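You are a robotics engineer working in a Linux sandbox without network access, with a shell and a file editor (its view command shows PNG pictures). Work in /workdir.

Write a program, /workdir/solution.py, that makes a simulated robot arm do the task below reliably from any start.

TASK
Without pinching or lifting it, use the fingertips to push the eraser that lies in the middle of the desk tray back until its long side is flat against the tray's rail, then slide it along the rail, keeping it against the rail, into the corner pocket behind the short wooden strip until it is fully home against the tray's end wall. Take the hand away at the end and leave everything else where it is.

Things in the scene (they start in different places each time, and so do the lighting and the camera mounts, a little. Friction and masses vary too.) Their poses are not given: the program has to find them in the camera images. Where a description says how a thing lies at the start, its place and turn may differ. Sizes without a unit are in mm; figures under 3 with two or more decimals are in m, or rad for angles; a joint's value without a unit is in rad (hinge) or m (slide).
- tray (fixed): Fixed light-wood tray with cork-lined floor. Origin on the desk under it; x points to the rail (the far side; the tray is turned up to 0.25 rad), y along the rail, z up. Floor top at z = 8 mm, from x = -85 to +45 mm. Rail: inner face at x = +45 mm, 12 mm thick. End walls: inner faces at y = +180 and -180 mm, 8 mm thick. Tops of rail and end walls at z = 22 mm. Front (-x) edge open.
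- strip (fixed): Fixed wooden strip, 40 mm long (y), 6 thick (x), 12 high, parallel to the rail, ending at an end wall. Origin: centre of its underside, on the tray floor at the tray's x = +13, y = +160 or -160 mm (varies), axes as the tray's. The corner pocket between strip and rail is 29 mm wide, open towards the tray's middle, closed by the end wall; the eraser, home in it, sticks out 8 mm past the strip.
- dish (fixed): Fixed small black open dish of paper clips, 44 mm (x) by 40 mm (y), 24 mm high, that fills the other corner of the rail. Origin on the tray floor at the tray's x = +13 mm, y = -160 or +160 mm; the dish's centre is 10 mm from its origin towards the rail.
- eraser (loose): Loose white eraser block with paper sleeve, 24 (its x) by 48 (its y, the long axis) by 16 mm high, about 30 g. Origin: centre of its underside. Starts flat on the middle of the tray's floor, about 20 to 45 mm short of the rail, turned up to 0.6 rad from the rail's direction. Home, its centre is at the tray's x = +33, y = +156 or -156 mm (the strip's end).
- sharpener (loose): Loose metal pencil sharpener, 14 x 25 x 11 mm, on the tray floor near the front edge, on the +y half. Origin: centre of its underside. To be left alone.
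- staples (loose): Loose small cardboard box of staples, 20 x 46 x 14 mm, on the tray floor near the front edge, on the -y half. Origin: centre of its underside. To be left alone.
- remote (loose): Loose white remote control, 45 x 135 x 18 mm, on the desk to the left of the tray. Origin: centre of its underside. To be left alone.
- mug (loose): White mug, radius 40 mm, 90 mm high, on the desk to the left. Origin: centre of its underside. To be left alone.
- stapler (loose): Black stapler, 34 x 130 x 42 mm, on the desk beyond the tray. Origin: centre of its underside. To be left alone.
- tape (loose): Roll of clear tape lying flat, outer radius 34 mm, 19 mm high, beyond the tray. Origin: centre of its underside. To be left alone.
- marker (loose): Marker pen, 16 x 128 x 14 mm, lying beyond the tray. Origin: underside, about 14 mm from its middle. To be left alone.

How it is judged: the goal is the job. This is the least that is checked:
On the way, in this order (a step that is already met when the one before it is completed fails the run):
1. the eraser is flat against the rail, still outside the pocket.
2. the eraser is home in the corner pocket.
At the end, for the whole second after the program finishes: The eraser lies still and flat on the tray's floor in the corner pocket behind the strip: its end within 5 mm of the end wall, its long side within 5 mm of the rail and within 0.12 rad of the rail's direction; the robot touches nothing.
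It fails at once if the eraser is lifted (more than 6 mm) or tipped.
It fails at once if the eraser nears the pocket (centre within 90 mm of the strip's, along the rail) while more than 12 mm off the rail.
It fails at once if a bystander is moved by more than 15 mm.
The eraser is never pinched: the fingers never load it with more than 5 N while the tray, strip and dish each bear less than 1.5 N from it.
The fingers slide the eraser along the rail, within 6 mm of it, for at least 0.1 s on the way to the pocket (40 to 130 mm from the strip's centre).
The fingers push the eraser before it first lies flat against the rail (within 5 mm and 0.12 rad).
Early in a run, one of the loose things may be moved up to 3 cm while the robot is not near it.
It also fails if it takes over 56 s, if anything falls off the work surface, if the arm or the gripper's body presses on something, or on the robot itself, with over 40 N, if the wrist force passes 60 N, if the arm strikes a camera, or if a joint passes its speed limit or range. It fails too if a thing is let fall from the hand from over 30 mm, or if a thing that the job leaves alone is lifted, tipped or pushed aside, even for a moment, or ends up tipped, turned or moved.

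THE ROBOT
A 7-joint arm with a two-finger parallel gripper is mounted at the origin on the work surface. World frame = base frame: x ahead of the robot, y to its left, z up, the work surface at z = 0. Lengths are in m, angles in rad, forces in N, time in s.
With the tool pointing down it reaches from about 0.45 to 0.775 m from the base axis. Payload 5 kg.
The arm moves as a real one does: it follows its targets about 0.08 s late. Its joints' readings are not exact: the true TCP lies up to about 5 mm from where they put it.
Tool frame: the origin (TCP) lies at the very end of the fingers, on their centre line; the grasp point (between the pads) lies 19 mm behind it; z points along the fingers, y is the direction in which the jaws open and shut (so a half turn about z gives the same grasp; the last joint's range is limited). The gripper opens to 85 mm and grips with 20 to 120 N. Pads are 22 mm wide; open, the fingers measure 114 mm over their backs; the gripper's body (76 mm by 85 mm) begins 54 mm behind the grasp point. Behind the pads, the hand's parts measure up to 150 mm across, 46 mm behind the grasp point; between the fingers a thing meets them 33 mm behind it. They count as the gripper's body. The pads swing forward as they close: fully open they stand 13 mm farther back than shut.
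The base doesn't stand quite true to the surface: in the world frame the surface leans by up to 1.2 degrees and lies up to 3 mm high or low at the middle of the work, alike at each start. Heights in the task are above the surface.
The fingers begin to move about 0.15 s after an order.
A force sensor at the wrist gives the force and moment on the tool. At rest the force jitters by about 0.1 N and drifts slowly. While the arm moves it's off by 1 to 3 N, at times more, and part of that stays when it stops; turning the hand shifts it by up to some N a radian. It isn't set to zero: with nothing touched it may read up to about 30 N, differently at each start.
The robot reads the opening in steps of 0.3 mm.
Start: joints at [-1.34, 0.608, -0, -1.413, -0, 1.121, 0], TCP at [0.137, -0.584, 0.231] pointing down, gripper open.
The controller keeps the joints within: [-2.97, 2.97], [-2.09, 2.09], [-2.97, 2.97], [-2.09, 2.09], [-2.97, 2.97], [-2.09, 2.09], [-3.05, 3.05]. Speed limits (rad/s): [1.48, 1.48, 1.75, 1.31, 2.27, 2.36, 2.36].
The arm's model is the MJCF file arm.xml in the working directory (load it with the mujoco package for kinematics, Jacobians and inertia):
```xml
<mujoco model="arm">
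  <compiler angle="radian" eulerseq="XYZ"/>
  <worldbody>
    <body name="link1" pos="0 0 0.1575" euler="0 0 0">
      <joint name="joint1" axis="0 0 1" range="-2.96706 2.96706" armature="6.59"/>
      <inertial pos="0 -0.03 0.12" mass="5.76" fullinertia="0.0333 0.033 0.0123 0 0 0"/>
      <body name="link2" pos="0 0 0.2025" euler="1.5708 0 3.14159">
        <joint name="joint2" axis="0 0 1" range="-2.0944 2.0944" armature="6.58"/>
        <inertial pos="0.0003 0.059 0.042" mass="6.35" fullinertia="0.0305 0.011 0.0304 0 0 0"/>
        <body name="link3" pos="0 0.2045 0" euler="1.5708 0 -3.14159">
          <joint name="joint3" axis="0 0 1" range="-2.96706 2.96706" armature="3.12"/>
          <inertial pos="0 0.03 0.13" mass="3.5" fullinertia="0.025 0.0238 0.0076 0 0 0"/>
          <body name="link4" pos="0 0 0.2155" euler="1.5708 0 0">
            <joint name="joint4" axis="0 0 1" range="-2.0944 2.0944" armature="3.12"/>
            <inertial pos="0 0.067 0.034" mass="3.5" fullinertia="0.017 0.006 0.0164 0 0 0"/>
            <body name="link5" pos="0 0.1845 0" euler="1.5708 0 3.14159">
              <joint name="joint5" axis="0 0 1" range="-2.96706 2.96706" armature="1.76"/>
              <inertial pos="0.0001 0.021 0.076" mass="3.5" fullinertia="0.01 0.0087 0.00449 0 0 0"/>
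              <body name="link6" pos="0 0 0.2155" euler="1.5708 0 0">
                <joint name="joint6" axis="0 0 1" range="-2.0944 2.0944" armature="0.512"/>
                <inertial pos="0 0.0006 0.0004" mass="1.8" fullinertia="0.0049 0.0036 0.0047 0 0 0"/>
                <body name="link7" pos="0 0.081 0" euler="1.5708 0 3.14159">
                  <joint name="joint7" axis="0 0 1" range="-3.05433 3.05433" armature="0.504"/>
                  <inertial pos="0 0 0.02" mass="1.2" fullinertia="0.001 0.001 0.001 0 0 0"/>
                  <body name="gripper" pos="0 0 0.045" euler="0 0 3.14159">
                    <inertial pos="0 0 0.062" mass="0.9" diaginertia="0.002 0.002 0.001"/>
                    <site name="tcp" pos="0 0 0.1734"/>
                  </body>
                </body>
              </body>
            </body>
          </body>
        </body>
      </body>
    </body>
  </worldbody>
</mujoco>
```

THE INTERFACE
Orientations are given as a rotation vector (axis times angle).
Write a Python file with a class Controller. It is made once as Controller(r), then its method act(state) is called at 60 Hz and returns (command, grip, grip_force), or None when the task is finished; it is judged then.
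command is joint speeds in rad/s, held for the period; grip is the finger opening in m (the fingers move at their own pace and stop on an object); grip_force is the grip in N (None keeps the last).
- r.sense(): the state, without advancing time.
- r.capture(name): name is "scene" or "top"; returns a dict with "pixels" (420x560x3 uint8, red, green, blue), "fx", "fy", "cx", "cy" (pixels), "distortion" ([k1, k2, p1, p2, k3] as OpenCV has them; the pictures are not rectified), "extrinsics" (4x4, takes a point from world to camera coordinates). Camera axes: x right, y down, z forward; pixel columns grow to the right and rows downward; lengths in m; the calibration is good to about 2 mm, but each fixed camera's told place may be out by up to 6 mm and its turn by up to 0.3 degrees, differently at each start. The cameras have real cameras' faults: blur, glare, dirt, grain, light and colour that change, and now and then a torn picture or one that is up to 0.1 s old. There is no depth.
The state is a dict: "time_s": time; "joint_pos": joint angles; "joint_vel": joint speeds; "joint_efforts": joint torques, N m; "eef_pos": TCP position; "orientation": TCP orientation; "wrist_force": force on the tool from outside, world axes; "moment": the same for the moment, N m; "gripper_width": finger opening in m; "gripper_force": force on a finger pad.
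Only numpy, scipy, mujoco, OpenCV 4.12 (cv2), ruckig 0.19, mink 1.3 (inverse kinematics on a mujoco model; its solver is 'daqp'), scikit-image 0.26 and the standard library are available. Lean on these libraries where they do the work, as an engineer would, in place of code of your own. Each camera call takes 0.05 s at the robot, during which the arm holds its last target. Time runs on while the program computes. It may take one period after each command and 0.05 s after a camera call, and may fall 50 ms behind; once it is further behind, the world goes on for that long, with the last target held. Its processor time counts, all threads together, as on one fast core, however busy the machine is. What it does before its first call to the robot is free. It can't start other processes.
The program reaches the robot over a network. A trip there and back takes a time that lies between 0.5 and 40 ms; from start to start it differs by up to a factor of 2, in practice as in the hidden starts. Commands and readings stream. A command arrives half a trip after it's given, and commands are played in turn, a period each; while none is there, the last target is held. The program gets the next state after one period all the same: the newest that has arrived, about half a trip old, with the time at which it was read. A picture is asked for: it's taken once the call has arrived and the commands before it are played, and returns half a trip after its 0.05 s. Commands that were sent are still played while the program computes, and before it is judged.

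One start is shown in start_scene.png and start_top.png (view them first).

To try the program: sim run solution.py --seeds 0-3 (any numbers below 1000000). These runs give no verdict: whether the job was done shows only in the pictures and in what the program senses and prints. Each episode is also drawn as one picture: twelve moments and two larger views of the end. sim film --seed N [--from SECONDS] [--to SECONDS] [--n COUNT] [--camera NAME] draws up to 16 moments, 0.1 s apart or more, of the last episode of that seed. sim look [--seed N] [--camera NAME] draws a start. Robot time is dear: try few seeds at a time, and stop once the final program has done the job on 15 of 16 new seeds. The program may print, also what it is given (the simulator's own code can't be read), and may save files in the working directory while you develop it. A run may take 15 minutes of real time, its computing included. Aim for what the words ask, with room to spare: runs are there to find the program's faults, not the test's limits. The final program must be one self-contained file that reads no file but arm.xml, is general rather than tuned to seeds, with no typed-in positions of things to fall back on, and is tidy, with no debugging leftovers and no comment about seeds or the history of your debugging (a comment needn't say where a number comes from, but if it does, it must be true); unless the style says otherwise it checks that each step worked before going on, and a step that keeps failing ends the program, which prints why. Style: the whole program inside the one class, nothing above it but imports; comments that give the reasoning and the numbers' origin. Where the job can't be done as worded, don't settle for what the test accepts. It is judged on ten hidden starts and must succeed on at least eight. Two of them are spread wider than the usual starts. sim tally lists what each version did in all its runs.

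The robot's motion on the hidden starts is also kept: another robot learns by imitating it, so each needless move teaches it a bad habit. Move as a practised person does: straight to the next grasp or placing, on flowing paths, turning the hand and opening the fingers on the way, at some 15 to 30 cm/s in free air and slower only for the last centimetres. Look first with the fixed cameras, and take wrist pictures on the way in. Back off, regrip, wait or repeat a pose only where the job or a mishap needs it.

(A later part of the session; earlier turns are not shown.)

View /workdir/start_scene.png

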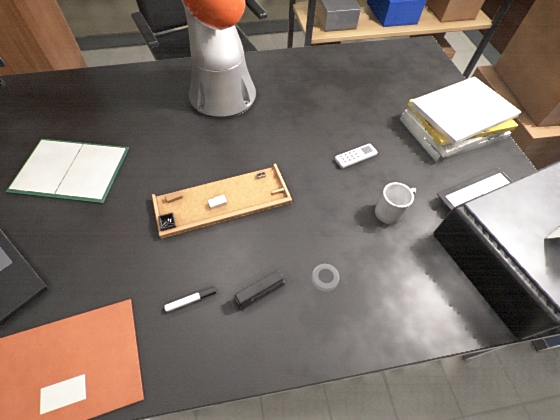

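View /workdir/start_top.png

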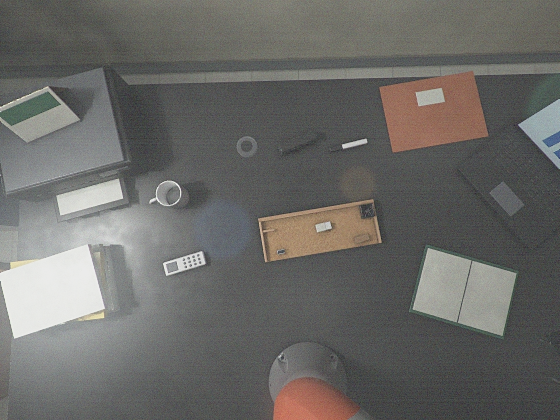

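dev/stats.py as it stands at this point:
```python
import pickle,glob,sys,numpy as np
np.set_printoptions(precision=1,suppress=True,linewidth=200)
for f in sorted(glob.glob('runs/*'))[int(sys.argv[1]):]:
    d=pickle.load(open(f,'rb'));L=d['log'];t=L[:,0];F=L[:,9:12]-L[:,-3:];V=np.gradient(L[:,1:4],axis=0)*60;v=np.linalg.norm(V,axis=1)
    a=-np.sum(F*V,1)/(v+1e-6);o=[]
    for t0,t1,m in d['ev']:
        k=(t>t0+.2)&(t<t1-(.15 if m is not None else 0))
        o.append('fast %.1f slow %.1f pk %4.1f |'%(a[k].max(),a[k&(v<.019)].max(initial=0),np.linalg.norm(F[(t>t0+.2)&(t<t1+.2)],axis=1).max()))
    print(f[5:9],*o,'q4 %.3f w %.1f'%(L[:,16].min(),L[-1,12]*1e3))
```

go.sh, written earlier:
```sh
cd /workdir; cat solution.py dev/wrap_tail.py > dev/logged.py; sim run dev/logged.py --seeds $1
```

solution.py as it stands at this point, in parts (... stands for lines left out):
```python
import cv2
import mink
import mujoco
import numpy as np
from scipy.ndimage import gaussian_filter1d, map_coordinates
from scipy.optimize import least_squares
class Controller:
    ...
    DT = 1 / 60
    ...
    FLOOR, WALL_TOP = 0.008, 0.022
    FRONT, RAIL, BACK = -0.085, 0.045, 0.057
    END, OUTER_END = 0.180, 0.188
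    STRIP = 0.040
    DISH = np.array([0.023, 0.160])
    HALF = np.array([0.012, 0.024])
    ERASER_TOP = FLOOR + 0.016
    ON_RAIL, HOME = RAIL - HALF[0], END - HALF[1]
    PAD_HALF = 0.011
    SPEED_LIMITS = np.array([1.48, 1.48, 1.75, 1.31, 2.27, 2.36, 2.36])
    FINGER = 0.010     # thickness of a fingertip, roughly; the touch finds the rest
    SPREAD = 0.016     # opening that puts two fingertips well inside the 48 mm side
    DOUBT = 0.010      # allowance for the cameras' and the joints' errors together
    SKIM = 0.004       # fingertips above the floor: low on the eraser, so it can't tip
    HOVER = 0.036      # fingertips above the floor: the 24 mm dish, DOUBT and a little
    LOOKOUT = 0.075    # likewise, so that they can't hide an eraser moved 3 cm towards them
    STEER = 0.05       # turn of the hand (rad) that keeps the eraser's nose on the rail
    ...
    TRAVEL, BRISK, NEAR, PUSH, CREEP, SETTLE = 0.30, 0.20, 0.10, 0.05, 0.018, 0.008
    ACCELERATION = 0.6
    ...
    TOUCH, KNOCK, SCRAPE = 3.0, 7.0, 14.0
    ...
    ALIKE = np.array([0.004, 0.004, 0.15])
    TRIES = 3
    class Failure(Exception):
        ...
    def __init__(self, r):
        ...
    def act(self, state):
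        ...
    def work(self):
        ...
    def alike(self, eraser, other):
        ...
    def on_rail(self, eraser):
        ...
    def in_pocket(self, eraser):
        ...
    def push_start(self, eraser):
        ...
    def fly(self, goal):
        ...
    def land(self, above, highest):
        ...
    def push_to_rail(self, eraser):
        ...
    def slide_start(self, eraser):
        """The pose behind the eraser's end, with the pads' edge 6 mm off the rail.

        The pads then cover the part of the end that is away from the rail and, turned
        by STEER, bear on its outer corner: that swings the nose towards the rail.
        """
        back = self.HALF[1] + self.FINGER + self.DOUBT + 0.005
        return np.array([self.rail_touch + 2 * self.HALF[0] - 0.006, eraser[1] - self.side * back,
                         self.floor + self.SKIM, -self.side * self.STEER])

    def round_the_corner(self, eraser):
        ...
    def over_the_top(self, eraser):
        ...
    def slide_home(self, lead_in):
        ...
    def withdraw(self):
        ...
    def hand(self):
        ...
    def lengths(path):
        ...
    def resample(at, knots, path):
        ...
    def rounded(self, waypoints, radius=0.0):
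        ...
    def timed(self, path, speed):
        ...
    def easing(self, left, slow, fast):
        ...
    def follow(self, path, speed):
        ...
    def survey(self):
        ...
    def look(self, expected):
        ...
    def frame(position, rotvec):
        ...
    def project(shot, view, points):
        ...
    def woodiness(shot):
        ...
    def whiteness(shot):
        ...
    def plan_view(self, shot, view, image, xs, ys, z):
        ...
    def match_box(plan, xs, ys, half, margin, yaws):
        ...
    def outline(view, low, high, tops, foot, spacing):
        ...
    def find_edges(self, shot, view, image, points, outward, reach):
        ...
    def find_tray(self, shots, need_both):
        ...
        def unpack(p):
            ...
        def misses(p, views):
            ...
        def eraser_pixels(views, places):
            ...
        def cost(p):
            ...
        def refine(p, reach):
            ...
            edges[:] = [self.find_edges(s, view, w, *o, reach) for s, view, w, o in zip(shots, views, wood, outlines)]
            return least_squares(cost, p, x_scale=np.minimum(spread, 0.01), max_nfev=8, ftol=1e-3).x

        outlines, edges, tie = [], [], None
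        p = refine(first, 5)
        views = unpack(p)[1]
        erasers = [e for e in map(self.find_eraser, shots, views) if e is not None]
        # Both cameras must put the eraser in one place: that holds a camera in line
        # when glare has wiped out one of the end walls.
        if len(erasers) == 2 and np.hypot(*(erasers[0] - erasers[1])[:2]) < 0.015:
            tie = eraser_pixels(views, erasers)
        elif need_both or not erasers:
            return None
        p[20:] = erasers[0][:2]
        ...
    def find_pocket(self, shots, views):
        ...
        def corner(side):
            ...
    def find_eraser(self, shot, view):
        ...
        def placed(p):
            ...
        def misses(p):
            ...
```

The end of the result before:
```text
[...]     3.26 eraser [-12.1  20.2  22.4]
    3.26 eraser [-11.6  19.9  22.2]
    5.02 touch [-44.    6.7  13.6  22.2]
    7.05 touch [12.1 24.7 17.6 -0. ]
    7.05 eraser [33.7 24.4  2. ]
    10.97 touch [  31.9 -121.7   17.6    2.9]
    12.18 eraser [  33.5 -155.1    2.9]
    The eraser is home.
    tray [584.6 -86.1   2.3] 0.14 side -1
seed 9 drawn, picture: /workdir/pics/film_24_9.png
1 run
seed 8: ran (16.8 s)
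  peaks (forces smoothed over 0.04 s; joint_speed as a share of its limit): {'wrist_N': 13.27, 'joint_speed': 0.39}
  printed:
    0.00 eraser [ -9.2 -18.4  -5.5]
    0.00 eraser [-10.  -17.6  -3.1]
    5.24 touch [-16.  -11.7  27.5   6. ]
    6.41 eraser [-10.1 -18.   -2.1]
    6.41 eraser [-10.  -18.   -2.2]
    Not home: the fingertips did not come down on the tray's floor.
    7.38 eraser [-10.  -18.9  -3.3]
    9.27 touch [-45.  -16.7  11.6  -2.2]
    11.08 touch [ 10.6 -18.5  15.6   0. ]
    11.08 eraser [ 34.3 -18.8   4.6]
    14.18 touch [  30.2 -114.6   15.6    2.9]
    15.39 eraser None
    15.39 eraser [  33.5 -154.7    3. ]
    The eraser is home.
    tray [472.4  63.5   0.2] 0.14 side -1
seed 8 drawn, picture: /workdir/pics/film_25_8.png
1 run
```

```bash
cd /workdir; python3 - <<'E'
s=open('solution.py').read()
s=s.replace("self.FINGER + self.DOUBT + 0.005","self.FINGER + self.DOUBT + 0.007")
open('solution.py','w').write(s)
E
sed -n 1,310p solution.py
```

```text
import cv2
import mink
import mujoco
import numpy as np
from scipy.ndimage import gaussian_filter1d, map_coordinates
from scipy.optimize import least_squares


class Controller:
    """Pushes the eraser against the tray's rail, then along the rail into the pocket.

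    The cameras place things on the tray to a millimetre or two, but the tray
    itself only to about a centimetre as the hand finds it (camera mounts and
    joint readings are both off). So each stroke ends on a touch: the floor
    gives the height, the rail the line to slide on, the end wall the finish.

    Hand poses are (x, y, z, yaw) and eraser poses (x, y, yaw), in the tray's
    frame. The job is one generator that yields a hand pose each period.
    """

    DT = 1 / 60

    # Tray, eraser and gripper, from the task's description (m).
    FLOOR, WALL_TOP = 0.008, 0.022
    FRONT, RAIL, BACK = -0.085, 0.045, 0.057
    END, OUTER_END = 0.180, 0.188
    STRIP = 0.040
    DISH = np.array([0.023, 0.160])
    HALF = np.array([0.012, 0.024])
    ERASER_TOP = FLOOR + 0.016
    ON_RAIL, HOME = RAIL - HALF[0], END - HALF[1]
    PAD_HALF = 0.011
    SPEED_LIMITS = np.array([1.48, 1.48, 1.75, 1.31, 2.27, 2.36, 2.36])

    FINGER = 0.010     # thickness of a fingertip, roughly; the touch finds the rest
    SPREAD = 0.016     # opening that puts two fingertips well inside the 48 mm side
    DOUBT = 0.010      # allowance for the cameras' and the joints' errors together
    SKIM = 0.004       # fingertips above the floor: low on the eraser, so it can't tip
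    HOVER = 0.036      # fingertips above the floor: the 24 mm dish, DOUBT and a little
    LOOKOUT = 0.075    # likewise, so that they can't hide an eraser moved 3 cm towards them
    STEER = 0.05       # turn of the hand (rad) that keeps the eraser's nose on the rail

    # Speeds (m/s). The arm stops about 0.1 s late, so it creeps where a touch is due,
    # and slowest onto the floor, which it meets with its stiffest side.
    TRAVEL, BRISK, NEAR, PUSH, CREEP, SETTLE = 0.30, 0.20, 0.10, 0.05, 0.018, 0.008
    ACCELERATION = 0.6
    # Forces (N) that stop a move: against it when creeping; against it at speed, where
    # the sensor is off by 3 N and more; from any side. The eraser itself drags 0.3 N.
    TOUCH, KNOCK, SCRAPE = 3.0, 7.0, 14.0
    # Eraser poses this close count as the same: inside the task's 5 mm, but looser in
    # turn, which a 16 pixel edge with the sleeve's step in it gives only to 0.09 rad.
    ALIKE = np.array([0.004, 0.004, 0.15])
    TRIES = 3

    class Failure(Exception):
        """A step that cannot be completed; the message says why."""

    def __init__(self, r):
        self.r = r
        model = mujoco.MjModel.from_xml_path("arm.xml")
        self.arm = mink.Configuration(model)
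        # Position outranks orientation: where a near tray folds the elbow to its
        # limit, the hand leans a little and the fingertips stay on their path.
        self.reach = mink.FrameTask("tcp", "site", position_cost=1.0, orientation_cost=0.02)
        self.posture = mink.PostureTask(model, cost=[0, 0, 0.02, 0, 0, 0, 0])
        self.limits = [
            mink.ConfigurationLimit(model, gain=0.1, min_distance_from_limits=0.02),
            mink.VelocityLimit(model, {f"joint{i + 1}": 0.8 * v for i, v in enumerate(self.SPEED_LIMITS)}),
        ]
        self.state = r.sense()
        self.arm.update(self.state["joint_pos"])
        self.posture.set_target_from_configuration(self.arm)
        self.tare = np.array(self.state["wrist_force"])
        self.grip = self.SPREAD
        self.heading = np.zeros(3)
        self.job = self.work()

    def act(self, state):
        self.state = state
        # The zero follows the sensor's drift at 2 N/s, too slowly to swallow a touch.
        self.tare += np.clip(state["wrist_force"] - self.tare, -2 * self.DT, 2 * self.DT)
        pose = next(self.job, None)
        if pose is None:
            return None
        self.target = pose
        down = mink.SO3.from_z_radians(self.tray_yaw + pose[3]) @ mink.SO3.from_x_radians(np.pi)
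        place = self.tray[:3] @ np.r_[pose[:3], 1]
        self.reach.set_target(mink.SE3.from_rotation_and_translation(down, place))
        speeds = mink.solve_ik(self.arm, [self.reach, self.posture], self.DT, "daqp", 1e-8, limits=self.limits)
        self.arm.integrate_inplace(speeds, self.DT)
        return speeds, self.grip, 20.0

    # ---------------------------------------------------------------- the job

    def work(self):
        try:
            eraser = self.survey()
        except self.Failure as why:
            print(f"Not started: {why}.")
            return
        self.target = self.hand()
        self.floor = self.rail_touch = None
        home = np.array([self.ON_RAIL, self.side * self.HOME, 0])
        for _ in range(self.TRIES):
            trouble = None
            try:
                if self.rail_touch is not None and (self.on_rail(eraser) or self.in_pocket(eraser)):
                    lead_in = self.over_the_top(eraser)
                else:
                    eraser = yield from self.push_to_rail(eraser)
                    lead_in = self.round_the_corner(eraser)
                yield from self.slide_home(lead_in)
                eraser = home
            except self.Failure as why:
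                trouble = why
            yield from self.withdraw()
            eraser, _ = self.look(eraser)
            if self.alike(eraser, home):
                print("The eraser is home.")
                return
            print(f"Not home: {trouble or 'the picture shows the eraser short of its place'}.")
        print(f"Gave up after {self.TRIES} tries.")

    def alike(self, eraser, other):
        return np.all(np.abs(eraser - other) < self.ALIKE)

    def on_rail(self, eraser):
        return self.alike(eraser, [self.ON_RAIL, eraser[1], 0])

    def in_pocket(self, eraser):
        """The nose is well past the strip's tip, so only a push from behind can help."""
        return self.side * eraser[1] > self.HOME - self.STRIP + 0.005

    def push_start(self, eraser):
        """The pose above and behind the eraser, square to its long side."""
        back = self.HALF[0] + self.PAD_HALF + self.DOUBT + 0.002
        x, y, yaw = eraser
        return np.array([x - back * np.cos(yaw), y - back * np.sin(yaw), self.FLOOR + self.LOOKOUT, yaw])

    def fly(self, goal):
        """Swing about the base to a pose over the tray, coming down on it from above."""
        ends = np.array([self.target, goal])
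        world = ends[:, :3] @ self.tray[:3, :3].T + self.tray[:3, 3]
        u = np.linspace(0, 1, 400)
        across = 1 - (1 - u) ** 2
        radius = np.interp(across, [0, 1], np.hypot(world[:, 0], world[:, 1]))
        bearing = np.interp(across, [0, 1], np.arctan2(world[:, 1], world[:, 0]))
        height = np.interp(u ** 2, [0, 1], world[:, 2])
        path = np.c_[radius * np.cos(bearing), radius * np.sin(bearing), height]
        path = np.c_[(path - self.tray[:3, 3]) @ self.tray[:3, :3], np.interp(across, [0, 1], ends[:, 3])]
        if (yield from self.follow(path, self.TRAVEL)) is not None:
            raise self.Failure("the hand met something on its way to the tray")

    def land(self, above, highest):
        """Come down until the fingertips feel the floor, ready for a touch from `highest` on."""
        hover, low = (np.r_[above[:2], self.FLOOR + h, above[3]] for h in (self.HOVER, -self.DOUBT - 0.004))
        path = self.rounded([self.target, hover, low], 0.012)
        speed = self.easing(path[:, 2] - highest, self.SETTLE, self.BRISK)
        touch = yield from self.follow(path, speed)
        if touch is None or touch[2] > self.FLOOR + self.DOUBT + 0.004:
            raise self.Failure("the fingertips did not come down on the tray's floor")
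        # A leaning hand touches with a corner of its pads, below the TCP.
        lean = abs(cv2.Rodrigues(np.array(self.state["orientation"]))[0][2, 0])
        self.floor = touch[2] - self.PAD_HALF * lean

    def push_to_rail(self, eraser):
        """Push the long side with two fingertips, steering it square on the way to the rail."""
        self.grip = self.SPREAD
        yield from self.fly(self.push_start(eraser))
        # The eraser may have been moved while the hand was still far off.
        seen, sure = self.look(eraser)
        if not self.alike(seen, eraser):
            eraser = seen
        start = self.push_start(eraser)
        yield from self.land(start, self.FLOOR if sure else self.ERASER_TOP)
        start[2] = z = self.floor + self.SKIM

        # The eraser's centre goes where its face points, so the fingers need not slip
        # on it; the turn is over 8 mm before the rail.
        x, y, yaw = eraser
        behind = self.HALF[0] + self.PAD_HALF
        turn = np.clip(self.ON_RAIL - x - 0.008, 0.004, 0.025)
        heading = np.linspace(yaw, 0, 40)
        normal = np.c_[np.cos(heading), np.sin(heading)]
        centre = [x, y] + np.cumsum(normal, 0) * turn / len(heading)
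        arc = np.c_[centre - behind * normal, np.full(len(heading), z), heading]
        due = self.ON_RAIL - behind
        end = [due + self.DOUBT + 0.008, arc[-1, 1], z, 0]
        path = self.rounded([self.target, start, *arc, end], 0.004)
        touch = yield from self.follow(path, self.easing(due - path[:, 0], self.CREEP, self.PUSH))
        if touch is None or touch[0] < due - self.DOUBT - 0.004:
            raise self.Failure("the push did not end at the rail")
        eraser, _ = self.look(np.array([self.ON_RAIL, centre[-1, 1], 0]))
        if not self.on_rail(eraser):
            raise self.Failure("the eraser does not lie flat against the rail")
        self.rail_touch = touch[0]
        return eraser

    def slide_start(self, eraser):
        """The pose behind the eraser's end, with the pads' edge 6 mm off the rail.

        The pads then cover the part of the end that is away from the rail and, turned
        by STEER, bear on its outer corner: that swings the nose towards the rail.
        """
        back = self.HALF[1] + self.FINGER + self.DOUBT + 0.007
        return np.array([self.rail_touch + 2 * self.HALF[0] - 0.006, eraser[1] - self.side * back,
                         self.floor + self.SKIM, -self.side * self.STEER])

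    def round_the_corner(self, eraser):
        start = self.slide_start(eraser)
        clear = self.rail_touch - 0.005
        return [[clear, self.target[1] - self.side * 0.006, start[2], 0], np.r_[clear, start[1:]], start]

    def over_the_top(self, eraser):
        start = self.slide_start(eraser)
        return [start + [0, 0, self.HOVER, 0], start]

    def slide_home(self, lead_in):
        """Push the end with the shut fingers until the end wall is felt."""
        self.grip = 0.0
        due = self.HOME - self.HALF[1] - self.FINGER
        # Closing in on the rail by 2 mm, the fingers draw the eraser's tail against it too.
        end = lead_in[-1] + [0.002, 0, 0, 0]
        end[1] = self.side * (due + self.DOUBT + 0.008)
        path = self.rounded([self.target, *lead_in, end], 0.010)
        left = due - self.side * path[:, 1]
        # Down to pushing speed before the nose enters the pocket.
        speed = self.easing(left, self.CREEP, np.where(left < self.STRIP + self.DOUBT, self.PUSH, self.NEAR))
        touch = yield from self.follow(path, speed)
        if touch is None or self.side * touch[1] < due - self.DOUBT - 0.004:
            raise self.Failure("the slide did not end at the end wall")

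    def withdraw(self):
        """Off the eraser first, so as not to drag it up, then up and out of the camera's way."""
        off = self.target - np.r_[0.012 * self.heading, 0]
        off[2] = max(off[2], self.target[2])
        away = off + [-0.04, -self.side * 0.02, 0.11, 0]
        path = self.rounded([self.target, off, off + [0, 0, 0.04, 0], away], 0.02)
        for pose in self.timed(path, self.BRISK)[0]:
            yield pose

    # ---------------------------------------------------------------- motion

    def hand(self):
        """The hand's pose as the joints report it."""
        R = cv2.Rodrigues(np.array(self.state["orientation"]))[0]
        place = (self.state["eef_pos"] - self.tray[:3, 3]) @ self.tray[:3, :3]
        return np.r_[place, np.arctan2(R[1, 0], R[0, 0]) - self.tray_yaw]

    @staticmethod
    def lengths(path):
        """Distance along a path, a radian of turn counting as 30 mm."""
        steps = np.linalg.norm(np.diff(path, axis=0) * [1, 1, 1, 0.03], axis=1)
        return np.r_[0, np.cumsum(steps + 1e-9)]

    @staticmethod
    def resample(at, knots, path):
        return np.column_stack([np.interp(at, knots, column) for column in path.T])

    def rounded(self, waypoints, radius=0.0):
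        """A dense path through the waypoints, each corner cut by a parabola."""
        w = np.array(waypoints, float)
        legs = np.diff(self.lengths(w))
        u = np.linspace(0, 1, 24)[:, None]
        parts = [w[:1]]
        for i in range(1, len(w) - 1):
            before = w[i] + (w[i - 1] - w[i]) * min(0.5, radius / legs[i - 1])
            after = w[i] + (w[i + 1] - w[i]) * min(0.5, radius / legs[i])
            parts.append((1 - u) ** 2 * before + 2 * u * (1 - u) * w[i] + u ** 2 * after)
        path = np.vstack(parts + [w[-1:]])
        s = self.lengths(path)
        return self.resample(np.linspace(0, s[-1], int(s[-1] / 0.0005) + 8), s, path)

    def timed(self, path, speed):
        """Poses a period apart, within the speed and acceleration limits, and the speed limit at each."""
        s = self.lengths(path)
        bend = np.linalg.norm(np.gradient(np.gradient(path[:, :3], s, axis=0), s, axis=0), axis=1)
        square = np.minimum(np.square(speed), self.ACCELERATION / (bend + 1e-6))
        square[[0, -1]] = 0
        gain = 2 * self.ACCELERATION * s
        square = np.minimum(np.minimum.accumulate(square - gain) + gain,
                            np.minimum.accumulate((square + gain)[::-1])[::-1] - gain)
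        v = np.sqrt(np.maximum(square, 0))
        t = np.r_[0, np.cumsum(2 * np.diff(s) / (v[1:] + v[:-1]))]
        ticks = np.arange(-2 * self.DT, t[-1] + 4 * self.DT, self.DT)
        poses = gaussian_filter1d(self.resample(ticks, t, path), 1.5, axis=0, mode="nearest")
        return poses, np.interp(ticks, t, np.broadcast_to(speed, t.shape))

    def easing(self, left, slow, fast):
        """Speed with `left` to go to a surface: `slow` within DOUBT of it, easing down to that."""
        return np.clip(slow + 6 * (left - self.DOUBT), slow, fast)

    def follow(self, path, speed):
        """Move along a path. On meeting something, ease off it and return the pose of the touch."""
        for tick, (pose, allowed) in enumerate(zip(*self.timed(path, speed))):
            step = pose[:3] - self.target[:3]
            if np.linalg.norm(step) > 1e-5:
                self.heading = step / np.linalg.norm(step)
            force = (self.state["wrist_force"] - self.tare) @ self.tray[:3, :3]
            limit = self.TOUCH if allowed <= self.CREEP else self.KNOCK
            # For the first 0.2 s the last touch is still dying away.
            if tick > 12 and (-force @ self.heading > limit or np.linalg.norm(force) > self.SCRAPE):
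                touch = self.hand()
                relief = np.r_[touch[:3] - 0.001 * self.heading, self.target[3]]
                yield from np.linspace(self.target, relief, 3)[1:]
                return touch
            yield pose
        return None

    # ---------------------------------------------------------------- vision
```

```bash
cd /workdir; python3 - <<'E'
s=open('solution.py').read()
for a,b in [("The eraser itself drags 0.3 N.","The eraser weighs only 0.3 N."),
("# likewise, so that they can't hide an eraser moved 3 cm towards them","# height from which they can't hide an eraser moved 3 cm towards them"),
("waypoints, radius=0.0","waypoints, radius"),
("        # Position outranks orientation: where a near tray folds the elbow to its\n        # limit, the hand leans a little and the fingertips stay on their path.\n","        # Position outranks orientation: where a near tray folds the elbow to its\n        # limit, the hand leans a little and the fingertips stay on their path. The\n        # spare freedom is spent on holding joint 3 still, which keeps the elbow up.\n"),
("        # Both cameras must put","        # Both cameras must put")]:
    assert a in s,a
    s=s.replace(a,b)
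open('solution.py','w').write(s)
E
ls runs | wc -l; bash dev/go.sh 100-107 | grep -v drawn
```

```text
12
seed 100: ran (13.1 s)
  peaks (forces smoothed over 0.04 s; joint_speed as a share of its limit): {'wrist_N': 11.61, 'joint_speed': 0.35}
  printed:
    0.00 eraser [-1.8  4.7  1.5]
    0.00 eraser [-4.3  5.3  5.4]
    3.61 eraser [-1.9  5.1  4.6]
    5.39 touch [-36.9   4.1  12.4   1.5]
    7.17 touch [12.9  5.3 16.4 -0. ]
    7.17 eraser [34.5  4.9  2.3]
    10.53 touch [  32.6 -114.5   16.4    2.9]
    11.75 eraser [  34.8 -155.4    2.3]
    The eraser is home.
    tray [579.2  33.    1.5] -0.23 side -1
seed 101: ran (12.71 s)
  peaks (forces smoothed over 0.04 s; joint_speed as a share of its limit): {'wrist_N': 11.42, 'joint_speed': 0.35}
  printed:
    0.00 eraser [ -4.1 -27.4   4.1]
    0.00 eraser [ -6.1 -27.9   6.7]
    3.36 eraser [ -5.  -28.3   5.6]
    4.99 touch [-39.1 -30.2  13.6   4.1]
    6.81 touch [ 12.6 -26.8  17.6   0. ]
    6.81 eraser [ 34.1 -26.8   0.2]
    10.08 touch [  32.3 -118.4   17.6    2.9]
    11.30 eraser [  29.1 -152.9  -15.6]
    11.30 eraser [  33.6 -154.1    2.9]
    The eraser is home.
    tray [583.3   3.1   1. ] 0.05 side -1
seed 102: ran (13.6 s)
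  peaks (forces smoothed over 0.04 s; joint_speed as a share of its limit): {'wrist_N': 12.32, 'joint_speed': 0.4}
  printed:
    0.00 eraser [-0.7  2.8 33.6]
    0.00 eraser [-2.4  2.5 35.8]
    3.54 eraser [-1.   2.6 36.3]
    5.53 touch [-29.9 -16.8  10.8  33.6]
    7.42 touch [11.4  9.7 14.8  0. ]
    7.42 eraser [32.8  8.5  1.4]
    11.03 touch [  31.2 -118.4   14.8    2.9]
    12.25 eraser [  32.9 -153.9    3.7]
    The eraser is home.
    tray [545.   54.4   2.1] -0.1 side -1
seed 103: ran (14.26 s, 0.08 s of it while the program computed)
  peaks (forces smoothed over 0.04 s; joint_speed as a share of its limit): {'wrist_N': 13.47, 'joint_speed': 0.38}
  printed:
    0.00 eraser [ -5.9  28.2 -26.1]
    0.00 eraser [ -6.6  28.2 -22.7]
    3.83 eraser [ -6.7  28.7 -24. ]
    5.74 touch [-37.1  43.6  11.3 -26.1]
    7.72 touch [12.8 22.6 15.3  0. ]
    7.72 eraser [33.4 24.1  3.6]
    11.53 touch [  32.6 -118.7   15.3    2.9]
    12.75 eraser None
    12.75 eraser None
    12.75 eraser None
    12.75 eraser None
    No two sightings of the eraser agree; going by where it was last seen or felt.
    The eraser is home.
    tray [514.1  74.6   0.4] 0.18 side -1
seed 104: ran (12.8 s)
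  peaks (forces smoothed over 0.04 s; joint_speed as a share of its limit): {'wrist_N': 14.12, 'joint_speed': 0.36}
  printed:
    0.00 eraser [-0.1 19.5 -2.3]
    0.00 eraser [-2.5 19.5  1.1]
    3.31 eraser [-0.8 19.4  0.8]
    4.95 touch [-35.2  20.9  13.7  -2.3]
    6.77 touch [13.9 19.  17.7 -0. ]
    6.77 eraser [34.  18.5 -0.1]
    10.17 touch [ 33.6 118.9  17.7  -2.9]
    11.38 eraser None
    11.38 eraser [ 34.6 153.7   0.7]
    The eraser is home.
    tray [552.3 -57.6   1.6] -0.19 side 1
seed 105: ran (14.02 s)
  peaks (forces smoothed over 0.04 s; joint_speed as a share of its limit): {'wrist_N': 12.11, 'joint_speed': 0.35}
  printed:
    0.00 eraser [ -8.7 -13.7  -0.5]
    0.00 eraser [-11.1 -13.6   3.9]
    3.74 eraser [ -9.9 -13.7   4.3]
    5.78 touch [-43.9 -13.4  10.6  -0.5]
    7.64 touch [ 11.6 -13.8  14.6   0. ]
    7.64 eraser [ 33.9 -14.    1.8]
    11.43 touch [ 31.4 120.3  14.6  -2.9]
    12.65 eraser [ 34.2 155.8   2.3]
    The eraser is home.
    tray [590.   96.2   2.6] -0.0 side 1
seed 106: ran (13.33 s)
  peaks (forces smoothed over 0.04 s; joint_speed as a share of its limit): {'wrist_N': 16.09, 'joint_speed': 0.41}
  printed:
    0.00 eraser [  3.1 -20.8 -32. ]
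    0.00 eraser [  1.2 -20.8 -28.4]
    2.89 eraser [  4.4 -20.4 -28.9]
    4.82 touch [-26.7  -2.3  11.4 -32. ]
    6.75 touch [ 12.9 -26.8  15.4   0. ]
    6.75 eraser [ 34.7 -25.5   1.7]
    10.76 touch [ 32.7 122.4  15.4  -2.9]
    11.97 eraser [ 33.6 154.5   5.6]
    The eraser is home.
    tray [ 454.5 -105.7    3.2] -0.02 side 1
seed 107: ran (12.48 s)
  peaks (forces smoothed over 0.04 s; joint_speed as a share of its limit): {'wrist_N': 12.62, 'joint_speed': 0.4}
  printed:
    0.00 eraser [-11.7 -22.8  32.8]
    0.00 eraser [-12.5 -23.4  34.6]
    3.09 eraser [-11.8 -23.1  35. ]
    4.72 touch [-41.2 -42.   13.8  32.8]
    6.84 touch [ 11.7 -16.1  17.8   0. ]
    6.84 eraser [ 33.2 -18.8   2. ]
    9.90 touch [  31.3 -113.6   17.8    2.9]
    11.12 eraser [  32.7 -154.8    3.6]
    The eraser is home.
    tray [486.2 -13.1  -0.3] 0.12 side -1
8 run
```

```bash
cd /workdir; cat > dev/sheet.py <<'E'
import sys,pickle,glob,numpy as np,cv2
sys.path.insert(0,'.')
from solution import Controller as C
R=[]
for f in sorted(glob.glob('runs/*'))[int(sys.argv[1]):]:
    d=pickle.load(open(f,'rb'));S=[s for s in d['shots'] if s['name']=='scene' and 'view' in s];v=S[-1]['view'];T=[]
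    for s in (S[0],S[2],S[-1]):
        xs=np.arange(-.1,.075,.0008);ys=np.arange(-.21,.21,.0008)
        g=np.stack(np.broadcast_arrays(xs[:,None],ys[None],.022),-1)
        T.append(cv2.remap(s['pixels'][...,::-1].copy(),np.float32(C.project(s,v,g)),None,cv2.INTER_CUBIC))
    cv2.putText(T[0],'%s %.0f %.0f'%(f[5:9],*d['tray'][:2,3]*1e3),(5,15),0,.5,(0,255,0));R.append(np.hstack(T))
cv2.imwrite('dev/sheet.png',np.vstack(R))
E
python3 dev/sheet.py 12; python3 dev/stats.py 12
```

View /workdir/dev/sheet.png

```text
r012 fast 1.6 slow 0.0 pk  1.9 | fast 1.6 slow 0.4 pk 17.1 | fast 0.7 slow 0.2 pk  9.5 | fast 1.0 slow 0.4 pk  8.5 | q4 -1.687 w 0.0
r013 fast 1.4 slow 0.0 pk  2.4 | fast 1.1 slow 0.3 pk 17.6 | fast 0.6 slow 0.3 pk  9.3 | fast 0.7 slow 0.1 pk  7.6 | q4 -1.688 w 0.0
r014 fast 1.2 slow 0.0 pk  2.3 | fast 1.5 slow 0.3 pk 18.6 | fast 0.6 slow 0.5 pk 11.7 | fast 1.0 slow 0.4 pk 10.0 | q4 -1.785 w 0.0
r015 fast 1.1 slow 0.0 pk  2.2 | fast 1.6 slow 0.3 pk 21.5 | fast 0.6 slow 0.3 pk 10.9 | fast 1.2 slow 0.4 pk  9.5 | q4 -1.884 w 0.0
r016 fast 1.2 slow 0.0 pk  2.2 | fast 1.3 slow 0.3 pk 20.6 | fast 0.8 slow 0.2 pk 11.7 | fast 0.6 slow 0.3 pk  8.0 | q4 -1.764 w 0.0
r017 fast 1.4 slow 0.0 pk  2.1 | fast 1.1 slow 0.2 pk 24.8 | fast 0.7 slow 0.4 pk 11.5 | fast 1.0 slow 0.5 pk  8.8 | q4 -2.010 w 0.0
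r018 fast 1.1 slow 0.0 pk  2.2 | fast 1.4 slow 0.3 pk 17.9 | fast 0.9 slow 0.3 pk 12.1 | fast 1.1 slow 0.2 pk  7.5 | q4 -1.668 w 0.0
r019 fast 1.1 slow 0.0 pk  2.4 | fast 1.2 slow 0.3 pk 19.3 | fast 0.6 slow 0.5 pk 11.7 | fast 0.8 slow 0.0 pk  9.5 | q4 -1.970 w 0.0
```

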